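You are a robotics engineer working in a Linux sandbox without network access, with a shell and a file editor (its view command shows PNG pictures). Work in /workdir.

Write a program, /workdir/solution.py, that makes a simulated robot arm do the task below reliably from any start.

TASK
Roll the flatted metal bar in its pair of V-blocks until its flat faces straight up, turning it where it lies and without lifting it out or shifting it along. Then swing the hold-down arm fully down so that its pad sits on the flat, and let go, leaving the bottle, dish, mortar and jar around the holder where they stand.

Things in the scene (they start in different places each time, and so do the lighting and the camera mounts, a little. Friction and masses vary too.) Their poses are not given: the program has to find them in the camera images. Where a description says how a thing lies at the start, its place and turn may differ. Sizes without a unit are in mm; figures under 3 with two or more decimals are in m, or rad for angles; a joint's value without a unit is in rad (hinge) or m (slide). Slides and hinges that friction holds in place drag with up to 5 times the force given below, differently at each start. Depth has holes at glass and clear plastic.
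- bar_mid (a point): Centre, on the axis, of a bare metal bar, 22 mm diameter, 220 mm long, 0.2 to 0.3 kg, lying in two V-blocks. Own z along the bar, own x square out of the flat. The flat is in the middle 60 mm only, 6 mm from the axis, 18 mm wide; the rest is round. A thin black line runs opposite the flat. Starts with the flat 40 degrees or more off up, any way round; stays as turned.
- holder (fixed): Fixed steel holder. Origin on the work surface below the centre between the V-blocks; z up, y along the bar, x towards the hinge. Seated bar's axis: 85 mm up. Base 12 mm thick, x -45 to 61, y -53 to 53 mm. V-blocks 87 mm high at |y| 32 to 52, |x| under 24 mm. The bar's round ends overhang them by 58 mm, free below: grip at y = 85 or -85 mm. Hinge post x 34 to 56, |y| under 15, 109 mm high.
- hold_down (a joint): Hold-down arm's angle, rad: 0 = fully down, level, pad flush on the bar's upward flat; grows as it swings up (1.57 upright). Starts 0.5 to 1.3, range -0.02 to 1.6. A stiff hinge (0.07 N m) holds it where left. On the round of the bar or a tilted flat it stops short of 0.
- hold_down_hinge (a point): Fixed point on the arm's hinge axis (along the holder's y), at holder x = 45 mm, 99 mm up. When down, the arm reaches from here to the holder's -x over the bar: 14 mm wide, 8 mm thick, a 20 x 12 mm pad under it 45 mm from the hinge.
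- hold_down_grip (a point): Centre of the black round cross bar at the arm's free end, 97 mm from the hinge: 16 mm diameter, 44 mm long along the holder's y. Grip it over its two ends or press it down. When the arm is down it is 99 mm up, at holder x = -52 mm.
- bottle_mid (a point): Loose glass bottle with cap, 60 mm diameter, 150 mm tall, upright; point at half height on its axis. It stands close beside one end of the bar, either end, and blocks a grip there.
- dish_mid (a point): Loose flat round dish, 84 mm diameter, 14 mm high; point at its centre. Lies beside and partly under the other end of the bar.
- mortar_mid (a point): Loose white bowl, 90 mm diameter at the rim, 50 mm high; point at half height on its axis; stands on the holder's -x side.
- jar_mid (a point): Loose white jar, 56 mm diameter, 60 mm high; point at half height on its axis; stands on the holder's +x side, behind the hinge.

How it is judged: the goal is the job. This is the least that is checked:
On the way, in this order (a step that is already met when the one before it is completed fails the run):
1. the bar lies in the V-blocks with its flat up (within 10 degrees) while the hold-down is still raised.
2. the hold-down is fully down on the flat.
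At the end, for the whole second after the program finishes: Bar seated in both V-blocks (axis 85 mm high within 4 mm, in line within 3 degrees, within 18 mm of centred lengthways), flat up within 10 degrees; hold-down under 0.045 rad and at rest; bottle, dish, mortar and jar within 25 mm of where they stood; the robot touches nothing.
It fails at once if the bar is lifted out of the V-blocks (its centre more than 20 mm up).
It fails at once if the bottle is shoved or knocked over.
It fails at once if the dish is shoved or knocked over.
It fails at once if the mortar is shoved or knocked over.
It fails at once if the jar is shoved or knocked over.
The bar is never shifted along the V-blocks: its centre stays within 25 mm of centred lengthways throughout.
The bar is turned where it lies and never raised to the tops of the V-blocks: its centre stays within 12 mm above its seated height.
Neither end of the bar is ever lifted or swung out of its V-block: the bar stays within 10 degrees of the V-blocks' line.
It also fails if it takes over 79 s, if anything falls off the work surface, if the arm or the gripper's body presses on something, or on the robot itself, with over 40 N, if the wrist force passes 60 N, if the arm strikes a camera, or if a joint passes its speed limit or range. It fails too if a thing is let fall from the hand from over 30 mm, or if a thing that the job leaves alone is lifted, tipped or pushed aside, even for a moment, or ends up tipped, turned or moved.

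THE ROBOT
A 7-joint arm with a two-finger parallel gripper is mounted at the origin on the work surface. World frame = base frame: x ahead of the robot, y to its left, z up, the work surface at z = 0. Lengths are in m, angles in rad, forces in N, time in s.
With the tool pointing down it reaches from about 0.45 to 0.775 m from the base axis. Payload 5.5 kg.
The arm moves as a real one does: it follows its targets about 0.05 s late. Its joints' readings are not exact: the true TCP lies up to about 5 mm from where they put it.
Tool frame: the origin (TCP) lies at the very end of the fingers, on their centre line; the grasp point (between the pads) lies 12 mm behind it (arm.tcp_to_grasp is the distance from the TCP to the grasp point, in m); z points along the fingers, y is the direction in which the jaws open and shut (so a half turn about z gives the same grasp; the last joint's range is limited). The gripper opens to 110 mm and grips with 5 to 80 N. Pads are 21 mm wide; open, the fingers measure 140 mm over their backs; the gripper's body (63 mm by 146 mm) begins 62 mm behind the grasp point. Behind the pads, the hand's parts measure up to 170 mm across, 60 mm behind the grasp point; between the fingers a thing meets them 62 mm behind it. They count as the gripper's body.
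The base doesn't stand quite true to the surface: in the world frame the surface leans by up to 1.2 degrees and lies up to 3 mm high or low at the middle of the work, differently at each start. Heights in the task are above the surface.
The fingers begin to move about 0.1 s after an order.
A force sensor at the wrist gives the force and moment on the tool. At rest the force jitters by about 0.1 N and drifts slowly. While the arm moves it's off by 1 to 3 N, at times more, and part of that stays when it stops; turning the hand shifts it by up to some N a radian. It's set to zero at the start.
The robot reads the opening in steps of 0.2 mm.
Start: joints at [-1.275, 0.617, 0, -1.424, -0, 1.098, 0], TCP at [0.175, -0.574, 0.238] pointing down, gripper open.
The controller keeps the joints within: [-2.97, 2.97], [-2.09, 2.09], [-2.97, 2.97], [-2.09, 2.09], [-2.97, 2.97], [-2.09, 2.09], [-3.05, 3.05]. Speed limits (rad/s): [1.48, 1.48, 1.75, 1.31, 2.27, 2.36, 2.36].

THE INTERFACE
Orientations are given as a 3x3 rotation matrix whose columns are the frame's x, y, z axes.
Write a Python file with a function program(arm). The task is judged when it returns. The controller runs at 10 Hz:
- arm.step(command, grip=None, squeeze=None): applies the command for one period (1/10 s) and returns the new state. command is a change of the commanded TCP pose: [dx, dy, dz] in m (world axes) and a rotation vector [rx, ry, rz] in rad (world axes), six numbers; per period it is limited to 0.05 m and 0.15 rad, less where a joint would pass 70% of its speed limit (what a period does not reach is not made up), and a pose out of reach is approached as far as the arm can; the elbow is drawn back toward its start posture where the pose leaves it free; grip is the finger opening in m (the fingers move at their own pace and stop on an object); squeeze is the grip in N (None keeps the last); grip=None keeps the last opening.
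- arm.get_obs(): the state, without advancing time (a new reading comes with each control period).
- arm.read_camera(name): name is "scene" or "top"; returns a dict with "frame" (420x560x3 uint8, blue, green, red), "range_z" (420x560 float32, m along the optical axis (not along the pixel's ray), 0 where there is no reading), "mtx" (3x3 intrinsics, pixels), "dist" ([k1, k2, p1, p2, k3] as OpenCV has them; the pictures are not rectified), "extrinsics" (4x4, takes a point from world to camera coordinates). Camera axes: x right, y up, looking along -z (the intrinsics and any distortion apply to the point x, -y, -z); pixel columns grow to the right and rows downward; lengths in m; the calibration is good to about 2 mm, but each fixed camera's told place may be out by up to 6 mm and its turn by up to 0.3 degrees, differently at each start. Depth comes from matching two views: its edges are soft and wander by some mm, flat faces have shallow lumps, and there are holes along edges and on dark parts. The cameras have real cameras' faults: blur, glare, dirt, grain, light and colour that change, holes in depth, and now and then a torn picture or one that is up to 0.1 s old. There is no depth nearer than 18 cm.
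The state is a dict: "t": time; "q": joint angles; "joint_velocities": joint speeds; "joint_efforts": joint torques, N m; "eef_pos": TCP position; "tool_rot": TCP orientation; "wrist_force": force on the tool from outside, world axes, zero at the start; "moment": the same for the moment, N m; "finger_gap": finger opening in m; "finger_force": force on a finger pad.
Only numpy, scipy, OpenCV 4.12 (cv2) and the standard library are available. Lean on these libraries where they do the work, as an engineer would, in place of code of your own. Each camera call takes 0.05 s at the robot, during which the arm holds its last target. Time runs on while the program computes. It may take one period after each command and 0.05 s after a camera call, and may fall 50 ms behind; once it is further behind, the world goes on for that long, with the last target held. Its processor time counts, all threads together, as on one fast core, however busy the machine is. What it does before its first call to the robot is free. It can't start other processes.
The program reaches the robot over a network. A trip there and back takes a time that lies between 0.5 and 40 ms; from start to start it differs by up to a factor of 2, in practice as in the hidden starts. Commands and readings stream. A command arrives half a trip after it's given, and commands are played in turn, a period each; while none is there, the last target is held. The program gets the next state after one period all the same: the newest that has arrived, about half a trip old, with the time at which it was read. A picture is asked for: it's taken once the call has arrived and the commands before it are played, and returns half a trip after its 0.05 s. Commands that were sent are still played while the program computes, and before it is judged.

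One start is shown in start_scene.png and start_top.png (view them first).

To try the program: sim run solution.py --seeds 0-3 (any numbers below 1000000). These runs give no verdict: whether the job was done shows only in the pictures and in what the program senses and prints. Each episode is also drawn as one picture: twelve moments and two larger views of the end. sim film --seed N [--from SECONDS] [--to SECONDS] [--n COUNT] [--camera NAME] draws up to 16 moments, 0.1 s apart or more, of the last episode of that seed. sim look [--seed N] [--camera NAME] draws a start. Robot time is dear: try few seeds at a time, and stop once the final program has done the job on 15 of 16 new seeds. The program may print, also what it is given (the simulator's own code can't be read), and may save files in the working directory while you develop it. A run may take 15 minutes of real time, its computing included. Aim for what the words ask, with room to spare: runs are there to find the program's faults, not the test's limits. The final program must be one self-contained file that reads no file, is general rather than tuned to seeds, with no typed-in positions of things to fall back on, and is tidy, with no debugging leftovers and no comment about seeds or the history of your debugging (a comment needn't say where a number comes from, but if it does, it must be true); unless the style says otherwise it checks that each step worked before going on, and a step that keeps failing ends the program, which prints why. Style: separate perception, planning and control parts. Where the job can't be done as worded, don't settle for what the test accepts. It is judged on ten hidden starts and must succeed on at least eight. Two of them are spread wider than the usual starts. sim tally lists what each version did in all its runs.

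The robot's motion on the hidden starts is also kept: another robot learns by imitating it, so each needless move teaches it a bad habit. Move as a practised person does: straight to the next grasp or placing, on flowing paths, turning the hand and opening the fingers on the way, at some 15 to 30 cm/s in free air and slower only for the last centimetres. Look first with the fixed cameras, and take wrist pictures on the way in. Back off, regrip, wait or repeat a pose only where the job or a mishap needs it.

View /workdir/start_scene.png

View /workdir/start_top.png

```bash
cd /workdir; ls -la; sim --help; sim run --help; sim film --help; sim look --help; nproc; python3 -c "import matplotlib; print(matplotlib.__version__)"
```

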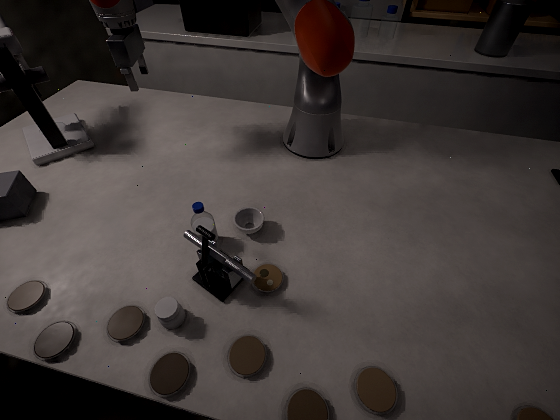

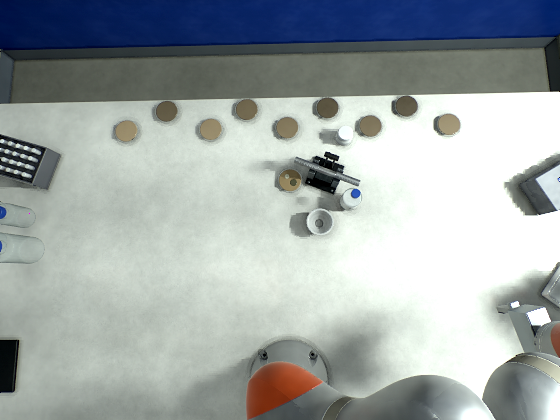

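```text
total 516
drwxr-xr-x  3 agent agent   4096 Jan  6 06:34 .
drwxr-xr-x 23 root  root    4096 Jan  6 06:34 ..
drwxr-xr-x  2 agent agent   4096 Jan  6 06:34 pics
-rw-r--r--  1 agent agent 256364 Jan  1  1970 start_scene.png
-rw-r--r--  1 agent agent 256856 Jan  1  1970 start_top.png
usage: sim [-h] {run,look,film,tally} ...

positional arguments:
  {run,look,film,tally}

options:
  -h, --help            show this help message and exit
usage: sim run [-h] [--seeds SEEDS] [--film] program

positional arguments:
  program

options:
  -h, --help     show this help message and exit
  --seeds SEEDS
  --film
usage: sim film [-h] [--seed SEED] [--from START] [--to STOP] [--n N]
                [--camera CAMERA]

options:
  -h, --help       show this help message and exit
  --seed SEED
  --from START
  --to STOP
  --n N
  --camera CAMERA
usage: sim look [-h] [--seed SEED] [--camera CAMERA]

options:
  -h, --help       show this help message and exit
  --seed SEED
  --camera CAMERA
4
Traceback (most recent call last):
  File "<string>", line 1, in <module>
    import matplotlib; print(matplotlib.__version__)
    ^^^^^^^^^^^^^^^^^
ModuleNotFoundError: No module named 'matplotlib'
```

```bash
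cd /workdir; mkdir -p data; cat > cap.py <<'E'
import numpy as np, pickle, time, os
def program(arm):
    o=arm.get_obs(); print(o, arm.tcp_to_grasp, [a for a in dir(arm) if not a.startswith('_')])
    d={'obs':o}
    for n in ('top','scene'):
        d[n]=[arm.read_camera(n) for i in range(5)]
    c=d['top'][0]
    for n in ('top','scene'):
        c=d[n][0]; print(n,c['mtx'],c['dist'],np.linalg.inv(c['extrinsics']))
    k=len(os.listdir('data'))
    pickle.dump(d,open('data/c%d.pkl'%k,'wb'))
    print(k)
E
sim run cap.py --seeds 0-0; ls data pics; sim tally
```

```text
seed 0: ran (1.82 s)
  peaks (forces smoothed over 0.04 s; joint_speed as a share of its limit): {'wrist_N': 0.03, 'joint_speed': 0.0}
  printed:
    {'t': 0.0, 'q': array([-1.27501761e+00,  6.17290281e-01,  3.39697923e-05, -1.42439285e+00,
            2.01813199e-07,  1.09825407e+00,  3.33908414e-05]), 'joint_velocities': array([-1.16593306e-03, -2.49404254e-04, -8.22155808e-04, -3.28146976e-04,
            3.88732480e-04,  1.10257231e-03, -1.95154445e-05]), 'joint_efforts': array([-1.57897540e-01, -5.98291144e+01, -5.71173169e-01,  2.49084677e+01,
           -6.52209571e-01, -3.14963183e-02,  9.82557089e-03]), 'eef_pos': array([ 0.17492182, -0.57398128,  0.23751865]), 'tool_rot': array([[-2.91478879e-01,  9.56577133e-01,  5.01564396e-04],
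           [ 9.56575832e-01,  2.91479310e-01, -1.57776989e-03],
           [-1.65545424e-03,  1.98977812e-05, -9.99998630e-01]]), 'wrist_force': array([0., 0., 0.]), 'moment': array([-0.00228727, -0.00147949, -0.00344041]), 'finger_force': 0.0, 'finger_gap': 0.110504} 0.0125 ['IKError', 'get_obs', 'read_camera', 'step', 'tcp_to_grasp']
    top [[379.955625   0.       281.236875]
     [  0.       379.955625 211.263125]
     [  0.         0.         1.      ]] [0. 0. 0. 0. 0.] [[-0.00732231  0.98910384 -0.14703736  0.35420173]
     [-0.99993067 -0.00859848 -0.00804549 -0.01533848]
     [-0.00922212  0.14696825  0.98909822  1.26347083]
     [ 0.          0.          0.          1.        ]]
    scene [[286.96111111   0.         279.5       ]
     [  0.         286.96111111 209.5       ]
     [  0.           0.           1.        ]] [-0.0058  0.0002  0.      0.      0.    ] [[-0.14307837 -0.75561374  0.63919985  0.99476725]
     [ 0.98955565 -0.12067463  0.07884953  0.06837351]
     [ 0.01755542  0.64380549  0.76498778  0.70900231]
     [ 0.          0.          0.          1.        ]]
    0
1 run
data:
c0.pkl

pics:
version 1, cap.py: 1 runs, on seeds 0; peak wrist force 0 N, highest fall 0 mm, largest shift of a thing to be left alone 0 mm
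The program as it stands hasn't run.
```

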